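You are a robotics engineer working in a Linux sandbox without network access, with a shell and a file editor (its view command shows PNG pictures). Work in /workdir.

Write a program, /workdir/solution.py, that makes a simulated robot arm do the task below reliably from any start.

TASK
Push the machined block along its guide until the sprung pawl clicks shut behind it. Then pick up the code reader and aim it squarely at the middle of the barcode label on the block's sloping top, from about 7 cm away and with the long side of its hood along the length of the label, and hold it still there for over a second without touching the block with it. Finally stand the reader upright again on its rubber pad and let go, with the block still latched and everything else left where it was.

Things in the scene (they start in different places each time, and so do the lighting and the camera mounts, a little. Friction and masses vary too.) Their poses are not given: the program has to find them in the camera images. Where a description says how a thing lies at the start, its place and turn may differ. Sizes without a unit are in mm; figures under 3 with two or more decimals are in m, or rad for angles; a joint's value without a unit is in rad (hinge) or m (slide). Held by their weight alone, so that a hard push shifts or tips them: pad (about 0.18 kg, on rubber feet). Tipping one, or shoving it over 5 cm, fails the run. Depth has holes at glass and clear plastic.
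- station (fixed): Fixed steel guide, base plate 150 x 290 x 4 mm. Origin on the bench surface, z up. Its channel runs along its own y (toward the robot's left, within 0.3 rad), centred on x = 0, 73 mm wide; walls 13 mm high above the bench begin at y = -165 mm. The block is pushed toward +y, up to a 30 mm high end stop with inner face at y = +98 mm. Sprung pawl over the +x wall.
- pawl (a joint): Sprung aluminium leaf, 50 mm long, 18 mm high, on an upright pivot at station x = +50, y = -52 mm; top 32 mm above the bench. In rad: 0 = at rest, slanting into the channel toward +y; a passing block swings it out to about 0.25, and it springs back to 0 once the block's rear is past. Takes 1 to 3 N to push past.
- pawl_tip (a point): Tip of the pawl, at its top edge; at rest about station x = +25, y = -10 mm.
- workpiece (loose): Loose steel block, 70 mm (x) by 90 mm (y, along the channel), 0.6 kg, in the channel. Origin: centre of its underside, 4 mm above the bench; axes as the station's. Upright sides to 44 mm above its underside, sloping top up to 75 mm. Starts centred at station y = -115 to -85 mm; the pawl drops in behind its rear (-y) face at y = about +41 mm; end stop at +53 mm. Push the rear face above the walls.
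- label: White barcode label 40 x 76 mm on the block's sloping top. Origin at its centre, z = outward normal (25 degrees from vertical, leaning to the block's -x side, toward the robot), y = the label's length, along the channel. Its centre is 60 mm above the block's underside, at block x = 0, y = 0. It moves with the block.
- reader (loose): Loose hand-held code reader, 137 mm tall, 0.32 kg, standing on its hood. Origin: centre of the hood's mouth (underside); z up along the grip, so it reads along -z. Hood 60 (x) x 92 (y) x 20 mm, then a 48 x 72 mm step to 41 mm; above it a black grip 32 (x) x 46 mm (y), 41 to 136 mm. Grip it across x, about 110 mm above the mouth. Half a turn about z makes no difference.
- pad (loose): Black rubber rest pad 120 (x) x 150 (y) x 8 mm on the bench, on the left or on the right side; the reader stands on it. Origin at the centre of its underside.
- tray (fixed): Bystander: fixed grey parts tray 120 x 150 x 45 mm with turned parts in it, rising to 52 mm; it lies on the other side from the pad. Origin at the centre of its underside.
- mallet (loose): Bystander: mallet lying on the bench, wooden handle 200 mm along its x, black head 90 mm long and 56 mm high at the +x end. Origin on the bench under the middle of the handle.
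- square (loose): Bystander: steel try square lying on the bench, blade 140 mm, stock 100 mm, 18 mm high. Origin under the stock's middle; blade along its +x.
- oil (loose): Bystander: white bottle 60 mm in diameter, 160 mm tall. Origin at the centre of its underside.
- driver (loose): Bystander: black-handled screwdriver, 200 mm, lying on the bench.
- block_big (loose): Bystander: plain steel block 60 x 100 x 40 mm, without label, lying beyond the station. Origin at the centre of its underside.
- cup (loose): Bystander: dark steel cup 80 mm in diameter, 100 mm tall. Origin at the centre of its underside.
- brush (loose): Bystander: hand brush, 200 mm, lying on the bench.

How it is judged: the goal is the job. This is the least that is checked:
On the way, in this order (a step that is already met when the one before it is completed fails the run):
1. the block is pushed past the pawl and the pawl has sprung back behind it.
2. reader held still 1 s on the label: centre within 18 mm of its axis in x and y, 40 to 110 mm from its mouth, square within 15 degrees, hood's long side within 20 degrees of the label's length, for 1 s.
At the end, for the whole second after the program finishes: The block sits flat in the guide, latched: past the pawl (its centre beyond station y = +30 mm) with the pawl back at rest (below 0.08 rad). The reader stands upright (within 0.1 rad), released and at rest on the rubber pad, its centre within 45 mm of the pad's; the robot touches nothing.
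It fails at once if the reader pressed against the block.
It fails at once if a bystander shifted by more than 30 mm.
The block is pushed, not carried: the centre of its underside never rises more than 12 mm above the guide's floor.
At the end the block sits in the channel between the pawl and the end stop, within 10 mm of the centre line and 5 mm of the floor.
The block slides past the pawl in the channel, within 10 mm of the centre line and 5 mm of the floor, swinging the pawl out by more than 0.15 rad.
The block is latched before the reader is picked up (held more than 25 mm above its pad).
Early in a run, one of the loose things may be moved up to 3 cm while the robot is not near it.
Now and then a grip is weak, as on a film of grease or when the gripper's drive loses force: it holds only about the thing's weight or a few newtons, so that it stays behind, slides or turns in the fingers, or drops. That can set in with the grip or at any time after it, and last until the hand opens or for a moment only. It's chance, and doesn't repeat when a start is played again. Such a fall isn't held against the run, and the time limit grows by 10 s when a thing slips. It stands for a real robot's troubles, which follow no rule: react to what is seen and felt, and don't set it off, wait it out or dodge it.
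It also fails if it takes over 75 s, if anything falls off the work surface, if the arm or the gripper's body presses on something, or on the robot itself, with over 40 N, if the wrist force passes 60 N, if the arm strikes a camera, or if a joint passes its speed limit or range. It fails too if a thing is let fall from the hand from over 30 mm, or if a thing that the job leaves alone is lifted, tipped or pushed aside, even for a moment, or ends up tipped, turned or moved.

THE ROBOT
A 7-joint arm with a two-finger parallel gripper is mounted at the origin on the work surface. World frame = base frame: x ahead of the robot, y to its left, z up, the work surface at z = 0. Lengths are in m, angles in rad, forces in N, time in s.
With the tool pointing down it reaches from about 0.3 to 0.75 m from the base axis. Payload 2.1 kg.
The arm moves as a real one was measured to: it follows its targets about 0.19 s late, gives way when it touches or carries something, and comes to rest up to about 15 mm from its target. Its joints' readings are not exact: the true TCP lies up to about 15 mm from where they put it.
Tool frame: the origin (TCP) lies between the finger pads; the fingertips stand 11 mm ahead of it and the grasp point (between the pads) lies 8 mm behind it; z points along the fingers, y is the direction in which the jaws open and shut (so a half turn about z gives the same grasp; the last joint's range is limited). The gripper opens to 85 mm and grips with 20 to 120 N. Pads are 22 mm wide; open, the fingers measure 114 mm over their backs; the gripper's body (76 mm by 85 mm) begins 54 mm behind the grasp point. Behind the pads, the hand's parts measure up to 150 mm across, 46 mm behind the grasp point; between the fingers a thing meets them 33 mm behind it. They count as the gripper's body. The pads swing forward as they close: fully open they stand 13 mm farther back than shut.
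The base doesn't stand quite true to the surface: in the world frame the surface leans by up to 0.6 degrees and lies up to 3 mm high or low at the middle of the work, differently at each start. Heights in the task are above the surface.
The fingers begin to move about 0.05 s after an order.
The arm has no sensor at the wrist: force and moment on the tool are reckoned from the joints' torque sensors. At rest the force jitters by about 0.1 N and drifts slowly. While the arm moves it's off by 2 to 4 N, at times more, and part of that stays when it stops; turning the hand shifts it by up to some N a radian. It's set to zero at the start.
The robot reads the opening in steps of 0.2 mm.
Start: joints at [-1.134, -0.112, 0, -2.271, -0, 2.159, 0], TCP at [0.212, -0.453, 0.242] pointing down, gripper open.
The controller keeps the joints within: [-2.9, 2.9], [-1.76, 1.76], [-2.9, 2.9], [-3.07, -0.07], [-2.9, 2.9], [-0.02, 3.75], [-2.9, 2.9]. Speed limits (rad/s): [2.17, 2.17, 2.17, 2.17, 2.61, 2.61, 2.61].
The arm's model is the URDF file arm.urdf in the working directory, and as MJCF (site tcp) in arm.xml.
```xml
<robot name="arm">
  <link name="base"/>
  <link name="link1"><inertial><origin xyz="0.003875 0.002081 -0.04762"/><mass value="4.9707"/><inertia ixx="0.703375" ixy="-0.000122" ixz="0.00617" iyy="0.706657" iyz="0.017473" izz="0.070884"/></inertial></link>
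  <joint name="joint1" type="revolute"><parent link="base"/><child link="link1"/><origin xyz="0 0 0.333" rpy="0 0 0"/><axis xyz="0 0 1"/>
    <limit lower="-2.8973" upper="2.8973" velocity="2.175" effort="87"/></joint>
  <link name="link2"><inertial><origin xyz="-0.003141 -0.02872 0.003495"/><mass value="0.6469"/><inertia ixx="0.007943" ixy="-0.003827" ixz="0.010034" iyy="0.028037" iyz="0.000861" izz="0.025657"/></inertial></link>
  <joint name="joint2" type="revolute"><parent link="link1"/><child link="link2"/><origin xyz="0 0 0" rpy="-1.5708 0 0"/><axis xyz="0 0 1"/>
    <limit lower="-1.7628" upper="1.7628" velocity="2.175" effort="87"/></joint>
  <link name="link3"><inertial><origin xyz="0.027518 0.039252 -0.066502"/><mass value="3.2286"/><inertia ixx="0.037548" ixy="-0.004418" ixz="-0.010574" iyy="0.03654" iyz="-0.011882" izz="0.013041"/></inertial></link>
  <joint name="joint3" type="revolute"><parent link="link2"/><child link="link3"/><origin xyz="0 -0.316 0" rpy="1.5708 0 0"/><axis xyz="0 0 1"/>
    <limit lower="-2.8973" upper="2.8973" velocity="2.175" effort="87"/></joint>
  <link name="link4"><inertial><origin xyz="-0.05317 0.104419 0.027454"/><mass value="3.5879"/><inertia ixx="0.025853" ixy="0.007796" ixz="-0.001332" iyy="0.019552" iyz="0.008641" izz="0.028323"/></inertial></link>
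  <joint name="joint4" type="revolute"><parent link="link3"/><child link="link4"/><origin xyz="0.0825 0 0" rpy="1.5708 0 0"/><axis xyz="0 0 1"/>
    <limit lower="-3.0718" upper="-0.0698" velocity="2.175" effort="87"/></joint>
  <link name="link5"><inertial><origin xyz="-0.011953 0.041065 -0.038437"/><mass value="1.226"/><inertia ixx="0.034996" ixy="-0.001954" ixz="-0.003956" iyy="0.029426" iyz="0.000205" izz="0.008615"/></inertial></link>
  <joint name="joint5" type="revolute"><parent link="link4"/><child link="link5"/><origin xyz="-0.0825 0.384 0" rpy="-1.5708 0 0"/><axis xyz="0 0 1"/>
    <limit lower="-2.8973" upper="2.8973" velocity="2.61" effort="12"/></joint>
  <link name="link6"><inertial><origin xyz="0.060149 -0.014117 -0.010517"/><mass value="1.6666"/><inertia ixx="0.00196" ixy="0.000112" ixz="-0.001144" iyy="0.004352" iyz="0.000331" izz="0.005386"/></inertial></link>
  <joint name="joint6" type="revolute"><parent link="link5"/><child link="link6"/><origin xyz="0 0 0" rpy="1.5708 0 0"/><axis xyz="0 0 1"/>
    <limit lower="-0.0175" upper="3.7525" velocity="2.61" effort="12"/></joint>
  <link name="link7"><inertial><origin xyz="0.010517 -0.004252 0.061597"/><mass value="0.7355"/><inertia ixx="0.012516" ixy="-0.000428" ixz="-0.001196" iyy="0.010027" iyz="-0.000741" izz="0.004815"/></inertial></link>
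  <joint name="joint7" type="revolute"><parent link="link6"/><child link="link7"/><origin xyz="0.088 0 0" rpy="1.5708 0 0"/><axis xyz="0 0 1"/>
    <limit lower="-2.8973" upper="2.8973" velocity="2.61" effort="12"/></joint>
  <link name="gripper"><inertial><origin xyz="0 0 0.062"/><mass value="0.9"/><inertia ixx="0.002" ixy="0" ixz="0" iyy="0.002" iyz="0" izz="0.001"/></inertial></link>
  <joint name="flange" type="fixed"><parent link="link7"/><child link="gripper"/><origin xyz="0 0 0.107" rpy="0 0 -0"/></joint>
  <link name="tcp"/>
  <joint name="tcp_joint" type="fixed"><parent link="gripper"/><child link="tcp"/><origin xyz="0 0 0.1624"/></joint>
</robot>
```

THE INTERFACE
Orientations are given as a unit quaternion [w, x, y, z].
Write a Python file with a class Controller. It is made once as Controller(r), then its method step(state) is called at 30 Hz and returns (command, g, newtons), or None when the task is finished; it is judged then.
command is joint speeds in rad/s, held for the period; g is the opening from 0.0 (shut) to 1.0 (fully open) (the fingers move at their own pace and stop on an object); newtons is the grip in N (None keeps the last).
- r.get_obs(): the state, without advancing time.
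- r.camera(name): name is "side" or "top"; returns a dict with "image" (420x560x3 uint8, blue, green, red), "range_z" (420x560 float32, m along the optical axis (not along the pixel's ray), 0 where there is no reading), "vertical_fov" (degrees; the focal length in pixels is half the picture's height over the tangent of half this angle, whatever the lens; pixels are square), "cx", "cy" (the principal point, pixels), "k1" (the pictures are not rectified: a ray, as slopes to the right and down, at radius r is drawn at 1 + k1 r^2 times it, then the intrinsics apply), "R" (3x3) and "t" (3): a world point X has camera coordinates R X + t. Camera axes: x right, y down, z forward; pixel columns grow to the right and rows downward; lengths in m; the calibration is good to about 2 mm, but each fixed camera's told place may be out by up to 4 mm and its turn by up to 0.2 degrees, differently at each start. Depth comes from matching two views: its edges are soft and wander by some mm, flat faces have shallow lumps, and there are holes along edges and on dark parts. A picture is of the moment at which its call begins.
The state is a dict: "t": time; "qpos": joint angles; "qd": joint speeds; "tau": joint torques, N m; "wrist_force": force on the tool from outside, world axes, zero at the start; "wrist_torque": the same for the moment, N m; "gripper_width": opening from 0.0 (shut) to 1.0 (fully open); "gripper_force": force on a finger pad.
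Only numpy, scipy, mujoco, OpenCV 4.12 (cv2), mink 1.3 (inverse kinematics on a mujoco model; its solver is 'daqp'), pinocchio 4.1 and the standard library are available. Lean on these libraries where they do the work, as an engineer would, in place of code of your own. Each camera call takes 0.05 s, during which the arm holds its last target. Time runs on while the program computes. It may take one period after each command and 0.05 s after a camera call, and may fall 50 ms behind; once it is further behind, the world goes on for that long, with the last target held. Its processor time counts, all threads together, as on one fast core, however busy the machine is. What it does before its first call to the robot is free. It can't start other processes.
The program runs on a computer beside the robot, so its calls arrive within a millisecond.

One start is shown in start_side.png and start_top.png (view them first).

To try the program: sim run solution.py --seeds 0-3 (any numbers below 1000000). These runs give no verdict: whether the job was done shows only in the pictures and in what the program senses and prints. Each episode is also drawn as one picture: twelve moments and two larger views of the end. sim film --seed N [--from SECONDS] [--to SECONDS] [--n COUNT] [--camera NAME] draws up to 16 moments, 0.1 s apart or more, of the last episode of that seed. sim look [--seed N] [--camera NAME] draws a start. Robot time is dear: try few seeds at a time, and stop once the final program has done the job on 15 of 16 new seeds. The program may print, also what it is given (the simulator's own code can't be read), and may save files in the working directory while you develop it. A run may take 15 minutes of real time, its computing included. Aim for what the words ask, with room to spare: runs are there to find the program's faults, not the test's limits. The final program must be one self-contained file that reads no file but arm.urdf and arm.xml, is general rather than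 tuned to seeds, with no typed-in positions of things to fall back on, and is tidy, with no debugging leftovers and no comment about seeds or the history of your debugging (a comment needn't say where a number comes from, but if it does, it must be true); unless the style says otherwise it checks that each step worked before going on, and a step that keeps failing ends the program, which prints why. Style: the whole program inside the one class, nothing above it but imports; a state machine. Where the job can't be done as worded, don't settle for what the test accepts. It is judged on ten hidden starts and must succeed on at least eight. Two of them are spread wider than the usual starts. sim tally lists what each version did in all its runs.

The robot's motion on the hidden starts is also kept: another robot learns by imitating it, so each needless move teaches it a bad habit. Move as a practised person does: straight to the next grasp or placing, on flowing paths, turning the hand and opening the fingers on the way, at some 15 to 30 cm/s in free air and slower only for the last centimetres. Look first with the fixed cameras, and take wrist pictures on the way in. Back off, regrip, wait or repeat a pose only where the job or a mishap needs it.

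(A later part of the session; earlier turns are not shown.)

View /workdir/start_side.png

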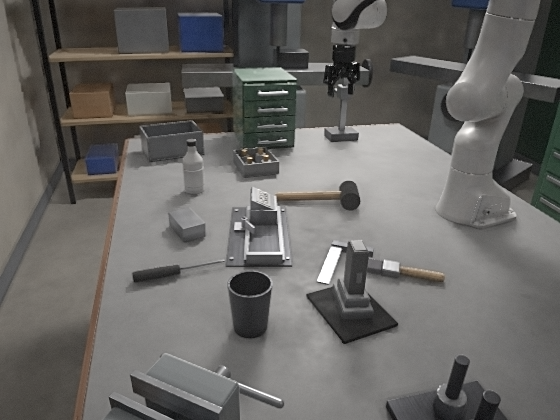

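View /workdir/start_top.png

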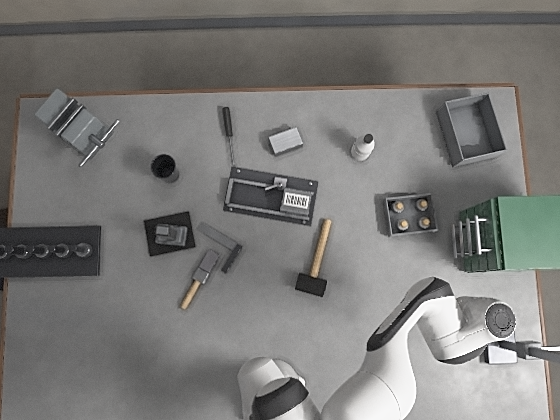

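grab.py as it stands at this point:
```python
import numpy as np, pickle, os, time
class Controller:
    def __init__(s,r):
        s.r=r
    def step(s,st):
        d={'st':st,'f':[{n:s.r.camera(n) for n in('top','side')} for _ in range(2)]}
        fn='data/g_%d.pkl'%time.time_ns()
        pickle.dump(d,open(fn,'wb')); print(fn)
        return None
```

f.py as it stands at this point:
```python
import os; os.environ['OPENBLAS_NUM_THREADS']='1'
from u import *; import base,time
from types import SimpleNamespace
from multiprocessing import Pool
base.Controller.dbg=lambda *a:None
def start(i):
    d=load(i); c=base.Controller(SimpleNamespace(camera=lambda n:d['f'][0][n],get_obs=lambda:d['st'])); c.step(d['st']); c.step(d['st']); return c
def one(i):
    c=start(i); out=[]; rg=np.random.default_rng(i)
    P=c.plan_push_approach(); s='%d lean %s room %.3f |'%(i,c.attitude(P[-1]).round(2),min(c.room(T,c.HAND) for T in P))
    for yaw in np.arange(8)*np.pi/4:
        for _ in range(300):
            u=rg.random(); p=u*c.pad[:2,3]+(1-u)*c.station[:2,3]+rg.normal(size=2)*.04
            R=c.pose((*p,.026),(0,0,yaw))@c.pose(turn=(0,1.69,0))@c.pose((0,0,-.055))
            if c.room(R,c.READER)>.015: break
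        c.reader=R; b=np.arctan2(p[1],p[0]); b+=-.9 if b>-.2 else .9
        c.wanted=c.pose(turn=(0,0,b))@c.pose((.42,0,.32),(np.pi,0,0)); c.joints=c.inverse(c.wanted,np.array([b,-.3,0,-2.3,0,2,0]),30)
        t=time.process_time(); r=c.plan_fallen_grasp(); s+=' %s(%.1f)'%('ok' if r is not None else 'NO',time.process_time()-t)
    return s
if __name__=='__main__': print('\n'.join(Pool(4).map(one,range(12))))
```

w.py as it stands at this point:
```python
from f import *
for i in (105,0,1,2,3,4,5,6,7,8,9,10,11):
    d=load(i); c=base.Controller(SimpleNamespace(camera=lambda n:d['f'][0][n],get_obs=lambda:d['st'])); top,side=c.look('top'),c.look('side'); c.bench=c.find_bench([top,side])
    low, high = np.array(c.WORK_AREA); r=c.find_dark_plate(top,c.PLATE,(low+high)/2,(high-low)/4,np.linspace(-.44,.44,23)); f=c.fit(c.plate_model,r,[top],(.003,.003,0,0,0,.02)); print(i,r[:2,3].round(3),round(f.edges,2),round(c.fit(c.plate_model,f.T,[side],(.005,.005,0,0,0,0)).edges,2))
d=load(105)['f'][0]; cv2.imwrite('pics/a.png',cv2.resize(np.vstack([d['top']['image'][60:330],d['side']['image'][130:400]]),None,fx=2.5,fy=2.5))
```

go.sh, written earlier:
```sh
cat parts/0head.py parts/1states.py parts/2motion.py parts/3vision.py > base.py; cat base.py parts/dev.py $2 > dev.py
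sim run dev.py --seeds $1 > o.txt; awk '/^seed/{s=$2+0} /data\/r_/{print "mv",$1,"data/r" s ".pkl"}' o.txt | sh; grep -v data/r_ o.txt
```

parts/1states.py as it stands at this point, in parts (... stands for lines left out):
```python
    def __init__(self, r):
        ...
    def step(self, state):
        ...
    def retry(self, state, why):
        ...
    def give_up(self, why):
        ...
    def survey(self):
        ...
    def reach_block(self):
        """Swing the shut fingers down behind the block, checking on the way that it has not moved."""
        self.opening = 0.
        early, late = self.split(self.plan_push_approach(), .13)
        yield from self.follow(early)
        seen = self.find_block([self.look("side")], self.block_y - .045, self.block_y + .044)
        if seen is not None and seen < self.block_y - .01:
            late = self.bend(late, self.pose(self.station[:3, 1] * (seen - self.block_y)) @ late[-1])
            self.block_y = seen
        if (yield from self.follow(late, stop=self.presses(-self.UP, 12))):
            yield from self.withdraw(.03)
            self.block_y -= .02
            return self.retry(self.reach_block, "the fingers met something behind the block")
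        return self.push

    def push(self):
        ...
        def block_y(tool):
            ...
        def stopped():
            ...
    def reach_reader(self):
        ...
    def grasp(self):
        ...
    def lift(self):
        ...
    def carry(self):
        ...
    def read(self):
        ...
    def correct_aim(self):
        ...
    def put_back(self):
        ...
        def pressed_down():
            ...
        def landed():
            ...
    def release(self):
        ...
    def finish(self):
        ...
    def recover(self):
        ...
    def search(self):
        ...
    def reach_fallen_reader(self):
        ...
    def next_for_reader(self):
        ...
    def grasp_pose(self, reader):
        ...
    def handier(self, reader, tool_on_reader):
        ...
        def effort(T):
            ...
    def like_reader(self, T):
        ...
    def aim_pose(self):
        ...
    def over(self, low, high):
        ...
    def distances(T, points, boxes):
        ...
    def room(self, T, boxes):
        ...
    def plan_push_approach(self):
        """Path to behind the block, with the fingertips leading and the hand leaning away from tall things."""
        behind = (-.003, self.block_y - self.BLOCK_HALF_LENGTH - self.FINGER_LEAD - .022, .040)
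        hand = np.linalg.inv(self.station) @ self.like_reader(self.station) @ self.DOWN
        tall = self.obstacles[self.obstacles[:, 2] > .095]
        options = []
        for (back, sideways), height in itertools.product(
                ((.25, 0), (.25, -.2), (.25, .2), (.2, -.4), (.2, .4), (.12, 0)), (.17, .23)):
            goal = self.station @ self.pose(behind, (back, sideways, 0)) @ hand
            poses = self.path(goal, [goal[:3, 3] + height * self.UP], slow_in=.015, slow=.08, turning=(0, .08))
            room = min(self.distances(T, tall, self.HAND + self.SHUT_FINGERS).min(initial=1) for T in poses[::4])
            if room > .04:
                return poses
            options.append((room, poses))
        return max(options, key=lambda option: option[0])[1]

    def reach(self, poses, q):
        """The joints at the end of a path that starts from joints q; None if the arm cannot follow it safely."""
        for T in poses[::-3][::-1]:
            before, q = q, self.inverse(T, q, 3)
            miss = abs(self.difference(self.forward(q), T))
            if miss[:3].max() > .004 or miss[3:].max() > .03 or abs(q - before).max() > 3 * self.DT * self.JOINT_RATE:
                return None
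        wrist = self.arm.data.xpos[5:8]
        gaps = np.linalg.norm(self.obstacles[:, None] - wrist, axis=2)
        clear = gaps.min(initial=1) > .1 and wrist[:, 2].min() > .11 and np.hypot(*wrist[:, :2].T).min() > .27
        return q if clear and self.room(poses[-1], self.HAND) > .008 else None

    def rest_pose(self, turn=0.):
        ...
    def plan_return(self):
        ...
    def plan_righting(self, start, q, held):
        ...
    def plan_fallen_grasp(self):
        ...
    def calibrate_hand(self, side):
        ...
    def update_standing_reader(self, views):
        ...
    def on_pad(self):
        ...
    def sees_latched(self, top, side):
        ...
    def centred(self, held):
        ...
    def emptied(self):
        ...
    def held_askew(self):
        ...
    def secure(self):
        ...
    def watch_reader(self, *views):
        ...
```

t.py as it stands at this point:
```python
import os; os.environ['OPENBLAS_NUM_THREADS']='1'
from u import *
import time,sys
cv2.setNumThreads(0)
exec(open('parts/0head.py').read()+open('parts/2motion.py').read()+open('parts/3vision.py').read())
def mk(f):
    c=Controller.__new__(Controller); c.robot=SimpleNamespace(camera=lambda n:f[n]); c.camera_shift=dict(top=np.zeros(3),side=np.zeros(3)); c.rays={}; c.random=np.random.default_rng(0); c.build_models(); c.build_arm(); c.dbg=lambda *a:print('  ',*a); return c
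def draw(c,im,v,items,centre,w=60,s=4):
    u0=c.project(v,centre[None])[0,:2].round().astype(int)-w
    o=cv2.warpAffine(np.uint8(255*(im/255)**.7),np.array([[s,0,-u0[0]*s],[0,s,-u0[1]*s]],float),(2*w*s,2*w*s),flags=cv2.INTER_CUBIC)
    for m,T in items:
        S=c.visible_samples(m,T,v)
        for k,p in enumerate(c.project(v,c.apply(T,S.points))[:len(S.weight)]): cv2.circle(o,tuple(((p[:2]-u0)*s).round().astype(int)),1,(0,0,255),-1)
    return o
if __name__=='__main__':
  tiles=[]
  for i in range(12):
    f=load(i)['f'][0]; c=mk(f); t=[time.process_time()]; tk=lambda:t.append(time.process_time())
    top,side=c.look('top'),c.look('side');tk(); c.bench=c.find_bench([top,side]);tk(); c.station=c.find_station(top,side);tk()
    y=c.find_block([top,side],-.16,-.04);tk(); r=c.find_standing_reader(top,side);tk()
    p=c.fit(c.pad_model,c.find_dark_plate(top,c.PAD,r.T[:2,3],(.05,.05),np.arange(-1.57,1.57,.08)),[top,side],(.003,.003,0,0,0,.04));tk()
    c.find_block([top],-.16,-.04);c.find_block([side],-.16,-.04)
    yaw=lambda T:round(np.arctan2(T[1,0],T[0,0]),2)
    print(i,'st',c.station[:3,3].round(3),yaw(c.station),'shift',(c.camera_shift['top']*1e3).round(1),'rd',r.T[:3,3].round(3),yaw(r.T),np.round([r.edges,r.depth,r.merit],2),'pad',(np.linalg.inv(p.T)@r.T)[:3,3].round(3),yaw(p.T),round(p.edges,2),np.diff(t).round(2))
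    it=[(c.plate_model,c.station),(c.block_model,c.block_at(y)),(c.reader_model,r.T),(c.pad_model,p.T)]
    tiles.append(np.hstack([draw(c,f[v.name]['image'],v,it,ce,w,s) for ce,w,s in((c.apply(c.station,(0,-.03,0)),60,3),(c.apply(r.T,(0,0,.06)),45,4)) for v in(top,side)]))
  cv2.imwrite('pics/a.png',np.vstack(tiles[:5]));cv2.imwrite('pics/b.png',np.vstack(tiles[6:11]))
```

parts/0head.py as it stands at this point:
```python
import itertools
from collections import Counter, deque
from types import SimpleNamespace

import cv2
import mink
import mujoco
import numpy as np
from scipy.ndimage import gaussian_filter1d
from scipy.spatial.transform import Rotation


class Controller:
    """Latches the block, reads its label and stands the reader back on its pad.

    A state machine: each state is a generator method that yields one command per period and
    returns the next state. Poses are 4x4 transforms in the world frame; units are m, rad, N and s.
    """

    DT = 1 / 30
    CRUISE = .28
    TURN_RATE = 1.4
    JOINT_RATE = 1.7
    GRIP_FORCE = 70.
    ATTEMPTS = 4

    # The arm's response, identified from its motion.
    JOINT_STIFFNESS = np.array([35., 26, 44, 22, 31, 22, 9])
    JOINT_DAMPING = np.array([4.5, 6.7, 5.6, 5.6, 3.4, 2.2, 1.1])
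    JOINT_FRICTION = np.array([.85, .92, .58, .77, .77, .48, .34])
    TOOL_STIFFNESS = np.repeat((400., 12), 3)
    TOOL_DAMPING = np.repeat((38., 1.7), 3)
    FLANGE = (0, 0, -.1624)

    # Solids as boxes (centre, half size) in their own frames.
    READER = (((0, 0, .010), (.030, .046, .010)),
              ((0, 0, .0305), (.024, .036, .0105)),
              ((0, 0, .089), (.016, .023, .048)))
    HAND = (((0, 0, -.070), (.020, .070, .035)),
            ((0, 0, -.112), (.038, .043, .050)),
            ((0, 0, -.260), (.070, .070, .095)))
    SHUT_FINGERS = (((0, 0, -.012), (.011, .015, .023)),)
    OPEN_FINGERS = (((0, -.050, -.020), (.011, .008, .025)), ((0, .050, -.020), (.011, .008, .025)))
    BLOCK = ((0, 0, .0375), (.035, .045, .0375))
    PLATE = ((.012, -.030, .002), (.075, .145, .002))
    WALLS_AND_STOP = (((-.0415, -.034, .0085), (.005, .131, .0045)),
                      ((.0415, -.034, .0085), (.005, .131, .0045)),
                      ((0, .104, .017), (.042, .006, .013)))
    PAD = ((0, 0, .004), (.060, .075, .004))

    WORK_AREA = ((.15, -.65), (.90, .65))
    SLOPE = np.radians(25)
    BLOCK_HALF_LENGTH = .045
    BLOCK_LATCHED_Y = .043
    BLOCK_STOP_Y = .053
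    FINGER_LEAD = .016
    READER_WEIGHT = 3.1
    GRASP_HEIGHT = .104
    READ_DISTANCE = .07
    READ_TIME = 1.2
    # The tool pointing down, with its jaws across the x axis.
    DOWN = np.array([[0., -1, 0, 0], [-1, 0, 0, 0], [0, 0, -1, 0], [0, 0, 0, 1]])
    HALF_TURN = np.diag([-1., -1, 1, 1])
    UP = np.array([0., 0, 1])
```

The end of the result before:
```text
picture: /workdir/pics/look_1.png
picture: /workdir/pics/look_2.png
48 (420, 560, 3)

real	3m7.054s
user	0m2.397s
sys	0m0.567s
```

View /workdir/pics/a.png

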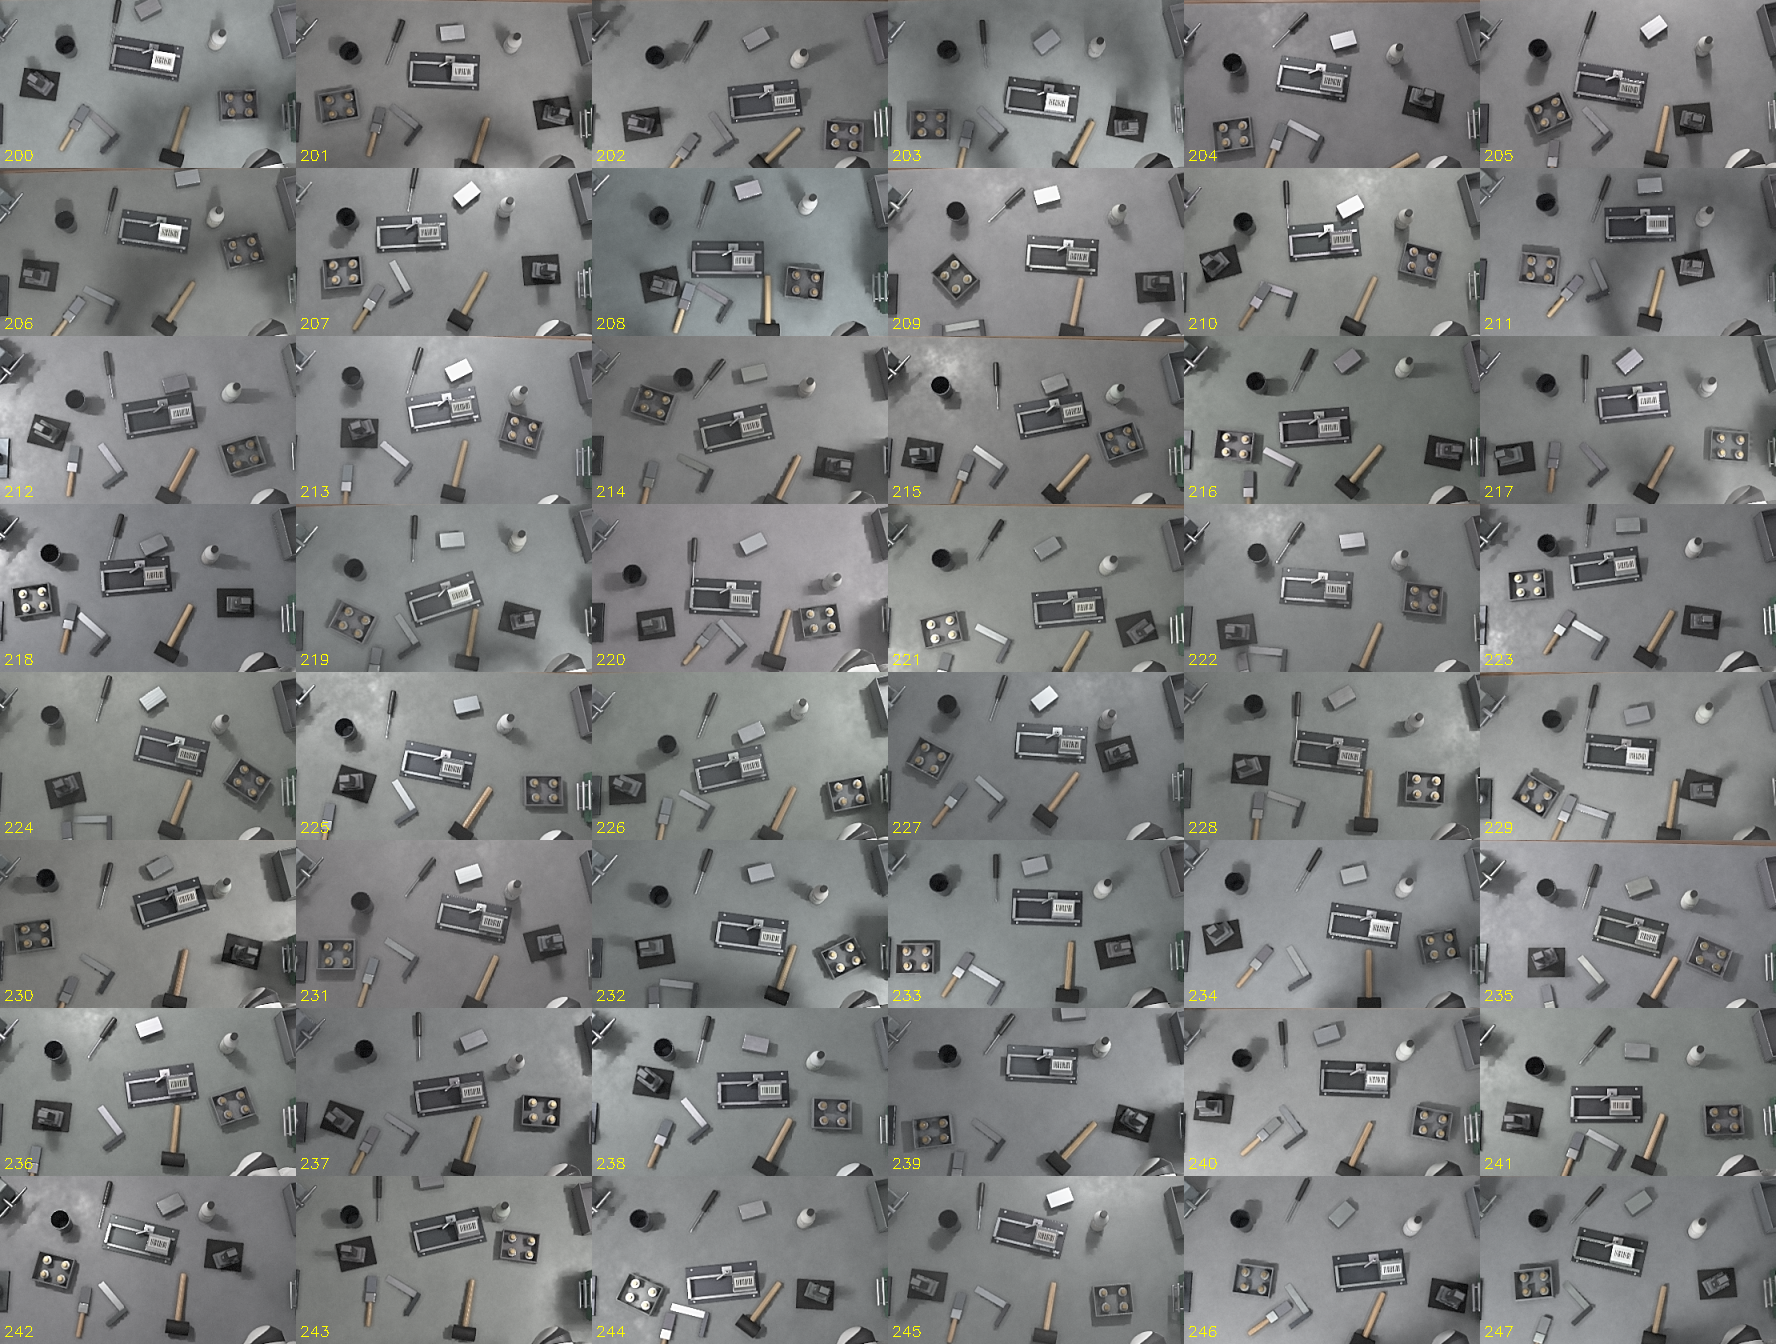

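```bash
cd /workdir; for s in 210 213 222 244 245 202 227 230 239 238 211; do sim run grab.py --seeds $s > o.txt; awk '/^seed/{s=$2+0} /data\/g_/{print "mv",$1,"data/s" s ".pkl"}' o.txt | sh; done
cat > w.py <<'E'
from f import *
from t import draw
tiles=[]
for i in (105,210,213,222,244,245,202,227,230,239,238,211,0,3,9,11):
    c=start(i); f=load(i)['f'][0]; top,side=c.look('top'),c.look('side'); Z=np.zeros((1,6))
    if c.activity.__name__!='reach_block': print(i,'FAIL'); continue
    A=lambda m,T:[round(float(c.agreement(m,T,v,Z,True)[:,0]@(1,.3)),2) for v in(top,side)]
    P=c.plan_push_approach(); tall=c.obstacles[c.obstacles[:,2]>.095]; rd=c.apply(c.reader,c.reader_model.faces[:,0]); B=c.HAND+c.SHUT_FINGERS
    print(i,'st',A(c.station_model,c.station),(c.camera_shift['top']*1e3).round(),'blk',round(c.block_y,3),A(c.block_model,c.block_at(c.block_y)),'rd',A(c.reader_model,c.reader),'pad',A(c.pad_model,c.pad),'lean',c.attitude(P[-1]).round(2),'room',[round(min(c.distances(T,p,B).min() for T in P),3).item() for p in(tall,rd)])
    tiles.append(draw(c,f['top']['image'],top,[(c.station_model,c.station),(c.block_model,c.block_at(c.block_y)),(c.reader_model,c.reader)],c.apply(c.station,(0,-.09,0)),74,3))
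cv2.imwrite('pics/a.png',np.vstack([np.hstack(tiles[k:k+4]) for k in(0,4,8)]))
E
python w.py
```

View /workdir/pics/a.png

```text
105 st [0.56, 0.57] [-5. -0.  4.] blk -0.11 [0.92, 0.77] rd [0.77, 0.78] pad [0.78, 0.66] lean [ 0.25  0.   -1.57] room [0.074, 0.083]
210 st [0.67, 0.54] [1. 6. 0.] blk -0.1 [0.89, 0.73] rd [0.84, 0.74] pad [0.79, 0.63] lean [ 0.24  0.02 -1.5 ] room [0.061, 0.523]
213 st [0.59, 0.58] [-1. -1.  3.] blk -0.1 [0.87, 0.72] rd [0.75, 0.73] pad [0.71, 0.63] lean [ 0.25  0.05 -1.37] room [0.045, 0.427]
222 st [0.57, 0.62] [1. 3. 2.] blk -0.11 [0.86, 0.8] rd [0.67, 0.77] pad [0.63, 0.6] lean [ 0.24 -0.01 -1.63] room [0.081, 0.413]
244 st [0.67, 0.6] [-1.  4.  1.] blk -0.114 [0.89, 0.71] rd [0.78, 0.77] pad [0.73, 0.6] lean [ 0.24  0.03 -1.48] room [0.166, 0.082]
245 st [0.61, 0.66] [-1.  1.  1.] blk -0.1 [0.85, 0.79] rd [0.77, 0.84] pad [0.7, 0.72] lean [ 0.24 -0.06  1.34] room [0.048, 0.494]
202 st [0.71, 0.62] [-0.  6.  0.] blk -0.102 [0.92, 0.72] rd [0.79, 0.79] pad [0.74, 0.7] lean [ 0.25  0.03 -1.46] room [0.072, 0.584]
227 st [0.64, 0.62] [ 0.  2. -1.] blk -0.106 [0.85, 0.84] rd [0.79, 0.74] pad [0.71, 0.5] lean [ 0.18 -0.41 -1.65] room [0.038, 0.024]
230 st [0.76, 0.35] [-4.  4.  6.] blk -0.088 [0.89, 0.54] rd [0.81, 0.69] pad [0.8, 0.58] lean [ 0.24  0.06 -1.27] room [0.0, 0.074]
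239 st [0.65, 0.39] [-0.  8. -3.] blk -0.11 [0.93, 0.8] rd [0.85, 0.73] pad [0.68, 0.56] lean [ 0.17 -0.42 -1.63] room [0.017, 0.102]
238 st [0.7, 0.64] [3. 4. 1.] blk -0.096 [0.95, 0.73] rd [0.81, 0.8] pad [0.8, 0.73] lean [0.26 0.01 1.62] room [0.048, 0.49]
211 st [0.69, 0.62] [2. 4. 1.] blk -0.099 [0.66, 0.73] rd [0.79, 0.78] pad [0.77, 0.63] lean [ 0.12  0.01 -1.52] room [0.027, 0.075]
0 st [0.7, 0.57] [-3.  2. -3.] blk -0.107 [0.95, 0.77] rd [0.79, 0.72] pad [0.77, 0.62] lean [ 0.25  0.05 -1.39] room [0.075, 0.078]
3 st [0.68, 0.63] [-1.  5.  0.] blk -0.101 [0.9, 0.71] rd [0.83, 0.81] pad [0.8, 0.73] lean [0.25 0.   1.61] room [0.155, 0.484]
9 st [0.7, 0.61] [-1.  1.  3.] blk -0.108 [0.83, 0.79] rd [0.76, 0.7] pad [0.79, 0.65] lean [ 0.24 -0.06 -1.87] room [0.17, 0.399]
11 st [0.74, 0.57] [5. 5. 3.] blk -0.094 [0.68, 0.66] rd [0.77, 0.77] pad [0.81, 0.66] lean [ 0.26 -0.36 -1.4 ] room [0.024, 0.552]
```

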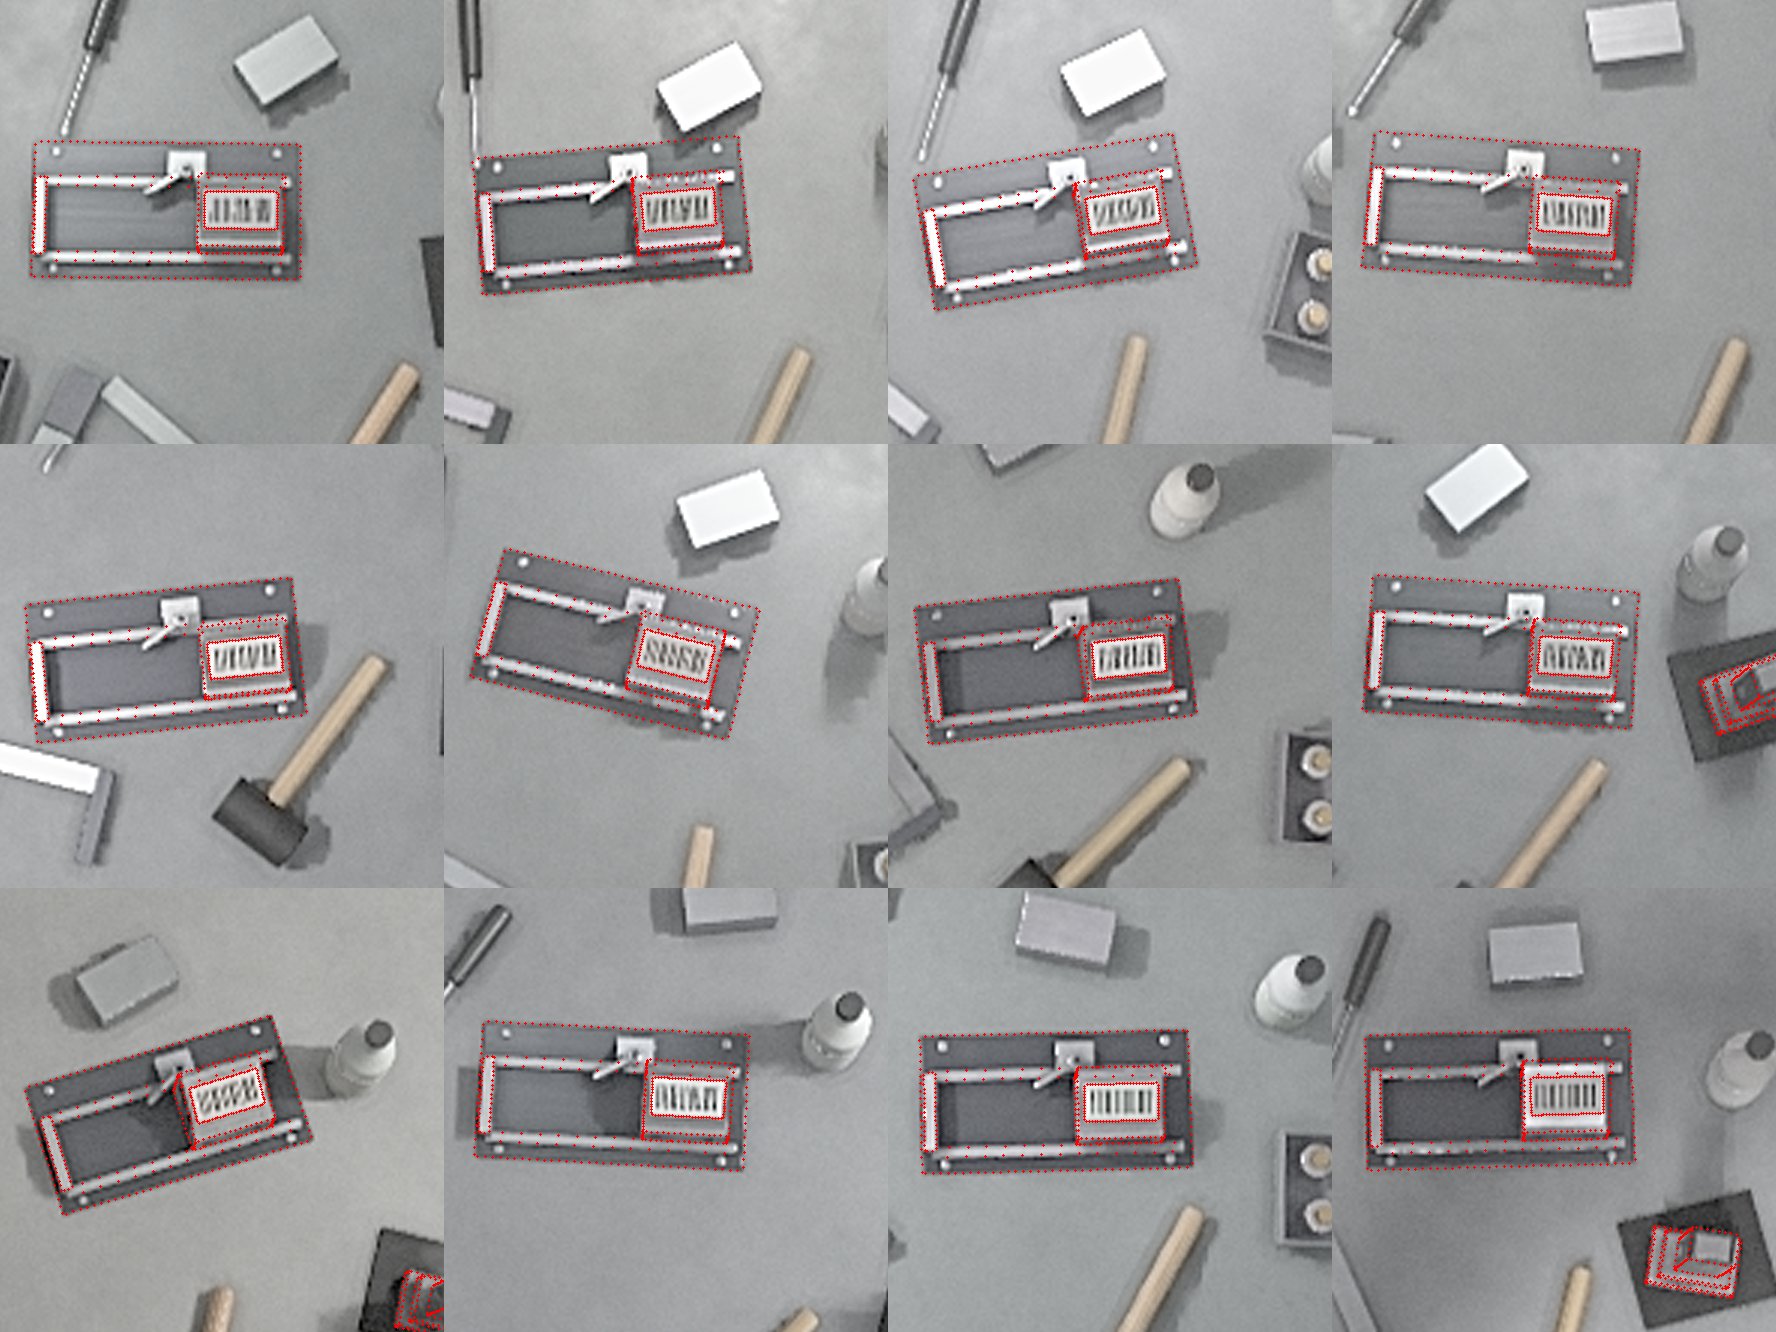

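```bash
cd /workdir; python - <<'E'
s=open('parts/1states.py').read()
a=s.index('        behind = (-.003,');b=s.index('    def reach(self')
s=s[:a]+'''        hand = np.linalg.inv(self.station) @ self.like_reader(self.station) @ self.DOWN
        things = np.r_[self.obstacles, self.apply(self.reader, self.reader_model.faces[::4, 0])]
        things = things[(things[:, 2] > .045) & (self.distances(self.station, things, [self.CHANNEL]) > .015)]
        things = things[np.linalg.norm(things - self.block_at(self.block_y)[:3, 3], axis=1) < .4]
        options = []
        for (back, sideways, gap), height in itertools.product(self.PUSH_STANCES, (.17, .23)):
            behind = (-.003, self.block_y - self.BLOCK_HALF_LENGTH - self.FINGER_LEAD - gap, .040)
            goal = self.station @ self.pose(behind, (back, sideways, 0)) @ hand
            above = self.apply(self.station, np.add(behind, (.1 * sideways, .022 - gap, height)))
            poses = self.path(goal, [above], slow_in=.015, slow=.08, turning=(0, .08))
            room = min(self.distances(T, things, self.HAND + self.SHUT_FINGERS).min(initial=1) for T in poses[::-4])
            if room > 1.5 * gap:
                return poses
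            options.append((room, poses))
        return max(options, key=lambda option: option[0])[1]

'''+s[b:]
s=s.replace("seen < self.block_y - .01:","seen < self.block_y - .013:")
open('parts/1states.py','w').write(s)
s=open('parts/0head.py').read()
s=s.replace("    PAD =","    CHANNEL = ((0, -.034, .040), (.037, .132, .040))\n    PAD =").replace("    # The tool pointing","""    # Ways to stand behind the block, best first: lean back, lean sideways, gap to the block.
    PUSH_STANCES = ((.25, 0, .022), (.25, -.2, .022), (.25, .2, .022), (.15, 0, .016), (.2, -.3, .016),
                    (.2, -.5, .014), (.1, -.5, .012), (.1, .2, .012))
    # The tool pointing""")
open('parts/0head.py','w').write(s)
E
cat parts/0head.py parts/1states.py parts/2motion.py parts/3vision.py > base.py; python w.py | sed 's/ st .*lean/ lean/'
for s in 230 227 239; do sh go.sh $s | grep -v -e held -e hand | sed 's/ w .*//' ; done; sim tally | tail -3
```

```text
105 lean [ 0.25  0.   -1.57] room [0.074, 0.083]
210 lean [ 0.24  0.02 -1.5 ] room [0.061, 0.523]
213 lean [ 0.25  0.05 -1.37] room [0.045, 0.427]
222 lean [ 0.24 -0.01 -1.63] room [0.081, 0.413]
244 lean [ 0.24  0.03 -1.48] room [0.166, 0.082]
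245 lean [ 0.24 -0.06  1.34] room [0.048, 0.494]
202 lean [ 0.25  0.03 -1.46] room [0.072, 0.584]
227 lean [ 0.16 -0.01 -1.65] room [0.027, 0.035]
230 lean [ 0.25 -0.46 -1.27] room [0.008, 0.103]
239 lean [ 0.16 -0.52 -1.63] room [0.027, 0.087]
238 lean [0.26 0.01 1.62] room [0.048, 0.49]
211 lean [ 0.15  0.01 -1.52] room [0.031, 0.062]
0 lean [ 0.25  0.05 -1.39] room [0.075, 0.078]
3 lean [0.25 0.   1.61] room [0.155, 0.484]
9 lean [ 0.24 -0.06 -1.87] room [0.17, 0.399]
11 lean [ 0.25 -0.26 -1.4 ] room [0.028, 0.546]
seed 230: ran (18.06 s, 0.41 s of it while the program computed)
  peaks (forces smoothed over 0.04 s; joint_speed as a share of its limit): {'wrist_N': 11.22, 'joint_speed': 0.58}
  printed:
      0.05 -> survey miss [ 0. -0.  0. -0. -0.  0.] F [0. 0. 0.]
      0.27 -> reach_block miss [ 2.4  2.  -6.4 -0.   0.   0. ] F [0.1 0.2 0. ]
      3.56 -> push miss [-0.9 -0.1 -0.6  0.   0.2  0. ] F [1.8 0.7 1.3]
      5.67 -> reach_reader miss [  6.7 -25.6  -3.3  -3.2  -0.9  -2.4] F [ 2.7 -5.9 -0.5]
      8.47 pawl 0.0506 1.18 False
      8.47 -> grasp miss [-0.1  0.8 -0.4  0.3  0.2 -0.4] F [-0.8  0.2  1.8]
      9.09 -> lift miss [ 0.2  0.6 -1.7  0.2  0.2 -0.4] F [ 2.3 -0.7  2.5]
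      9.62 -> carry miss [ -0.   -2.9 -32.1   0.    0.7  -1.1] F [-0.2  1.7 -3.7]
      11.39 -> read miss [-2.  -4.8 -2.   0.2  0.5 -0.1] F [-0.1  0.8  0.3]
    13.0 s: label read from 67 mm, (5, -2) mm off the reader's axis
      13.04 -> put_back miss [-0.3 -0.6 -2.5  0.2  0.3 -0.2] F [-1.7 -0.4 -2.2]
      15.51 -> release miss [ 0.4  0.1 11.9  0.1 -0.  -0.5] F [-1.5  1.7  8.6]
      16.48 -> finish miss [ 2.  -0.1 -6.2  0.2 -0.1 -0.3] F [0.8 0.  3.1]
      16.71 pawl 0.05 1.19 False
    Done: the block is latched, the label was read and the reader stands on its pad.
      16.71 -> None miss [ 1.1  0.8 -2.7  0.4  0.2 -0.3] F [0.4 0.3 1.2]
seed 230 drawn, picture: /workdir/pics/film_54_230.png
1 run
seed 227: ran (17.69 s, 0.54 s of it while the program computed)
  peaks (forces smoothed over 0.04 s; joint_speed as a share of its limit): {'wrist_N': 11.86, 'joint_speed': 0.42}
  printed:
      0.05 -> survey miss [-0.  0. -0.  0.  0. -0.] F [0. 0. 0.]
      0.24 -> reach_block miss [-1.2  8.3 -3.4 -0.   0.   0. ] F [-0.3 -0.1  0.1]
      3.29 -> push miss [ 0.2 -0.4 -0.2  0.2  0.3 -0.2] F [ 2.5 -0.4  1. ]
      5.67 -> reach_reader miss [ -0.7 -26.   -3.9  -1.4  -0.5  -1.2] F [ -1.2 -10.6  -0.6]
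      8.21 pawl 0.052 1.37 False
      8.21 -> grasp miss [-0.1  0.9 -0.2  0.2  0.2 -0. ] F [ 1.  -0.8  2.3]
      8.82 -> lift miss [ 0.3  0.7 -1.2  0.1  0.1 -0. ] F [ 0.3 -0.4  1.9]
      9.36 -> carry miss [  1.3  -3.  -32.6   0.2   0.7   0.5] F [ 0.2  2.1 -4.3]
      11.09 -> read miss [-0.3 -5.  -2.9  0.   0.7  0. ] F [ 0.6  0.7 -3. ]
    12.7 s: label read from 66 mm, (2, 5) mm off the reader's axis
      12.71 -> put_back miss [-0.5 -1.1 -2.9  0.1  0.5 -0.3] F [ 0.8 -1.  -2.6]
      15.14 -> release miss [ 1.5  0.  12.5 -0.  -0.1 -0.2] F [-1.2  1.6  7.1]
      16.11 -> finish miss [ 1.7 -0.4 -6.4  0.  -0.1 -0.2] F [0.1 1.4 0.7]
      16.34 pawl 0.052 1.29 False
    Done: the block is latched, the label was read and the reader stands on its pad.
      16.34 -> None miss [ 0.8  0.1 -2.7  0.2  0.2 -0.2] F [-0.5  1.6 -1.9]
seed 227 drawn, picture: /workdir/pics/film_55_227.png
1 run
seed 239: ran (19.38 s, 0.57 s of it while the program computed)
  peaks (forces smoothed over 0.04 s; joint_speed as a share of its limit): {'wrist_N': 9.35, 'joint_speed': 0.65}
  printed:
      0.05 -> survey miss [ 0. -0.  0. -0.  0.  0.] F [0. 0. 0.]
      0.22 -> reach_block miss [ 3.7  2.2 -6.2 -0.   0.   0. ] F [-0.1 -0.2 -0. ]
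      3.42 -> push miss [-0.7  0.1 -0.9  0.2  0.3 -0. ] F [-1.3 -0.4  2.6]
      5.80 -> reach_reader miss [ -1.3 -25.7  -3.   -2.8   0.   -2.3] F [-2.2 -8.2  1.3]
      8.97 pawl 0.051 1.0 False
      8.97 -> grasp miss [-0.2  0.8 -0.6  0.3  0.2 -0.3] F [-1.1 -0.   0.5]
      9.58 -> lift miss [ 0.6  0.3 -1.4  0.2  0.1 -0.3] F [-2.9 -0.7  0.8]
      10.12 -> carry miss [ -0.7  -3.1 -33.4   0.3   0.7  -0.8] F [-1.   2.  -4.5]
      12.22 -> read miss [-1.7 -7.6 -4.3 -0.   0.9 -0.2] F [-3.   0.7 -2.4]
    13.9 s: label read from 66 mm, (2, 2) mm off the reader's axis
      13.87 -> put_back miss [ 0.3 -0.7 -4.1 -0.   0.5 -0.2] F [-0.4 -2.9 -2.9]
      16.83 -> release miss [ 0.1  0.8 12.   0.3  0.1 -0.4] F [-2.3  3.4  8.9]
      17.80 -> finish miss [ 1.  -1.  -6.2  0.1  0.1 -0.4] F [-2.9  0.8  1.7]
      18.03 pawl 0.051 1.02 False
    Done: the block is latched, the label was read and the reader stands on its pad.
      18.03 -> None miss [-0.  -0.1 -2.7  0.4  0.3 -0.4] F [-1.4  1.4 -2. ]
seed 239 drawn, picture: /workdir/pics/film_56_239.png
1 run
version 11, dev.py: 1 runs, on seeds 4; peak wrist force 15 N, highest fall 74 mm, largest shift of a thing to be left alone 0 mm
version 12, solution.py as it stands: 8 runs, on seeds 100-107; peak wrist force 19 N, highest fall 0 mm, largest shift of a thing to be left alone 0 mm
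version 13, dev.py: 3 runs, on seeds 227,230,239; peak wrist force 12 N, highest fall 0 mm, largest shift of a thing to be left alone 0 mm
```

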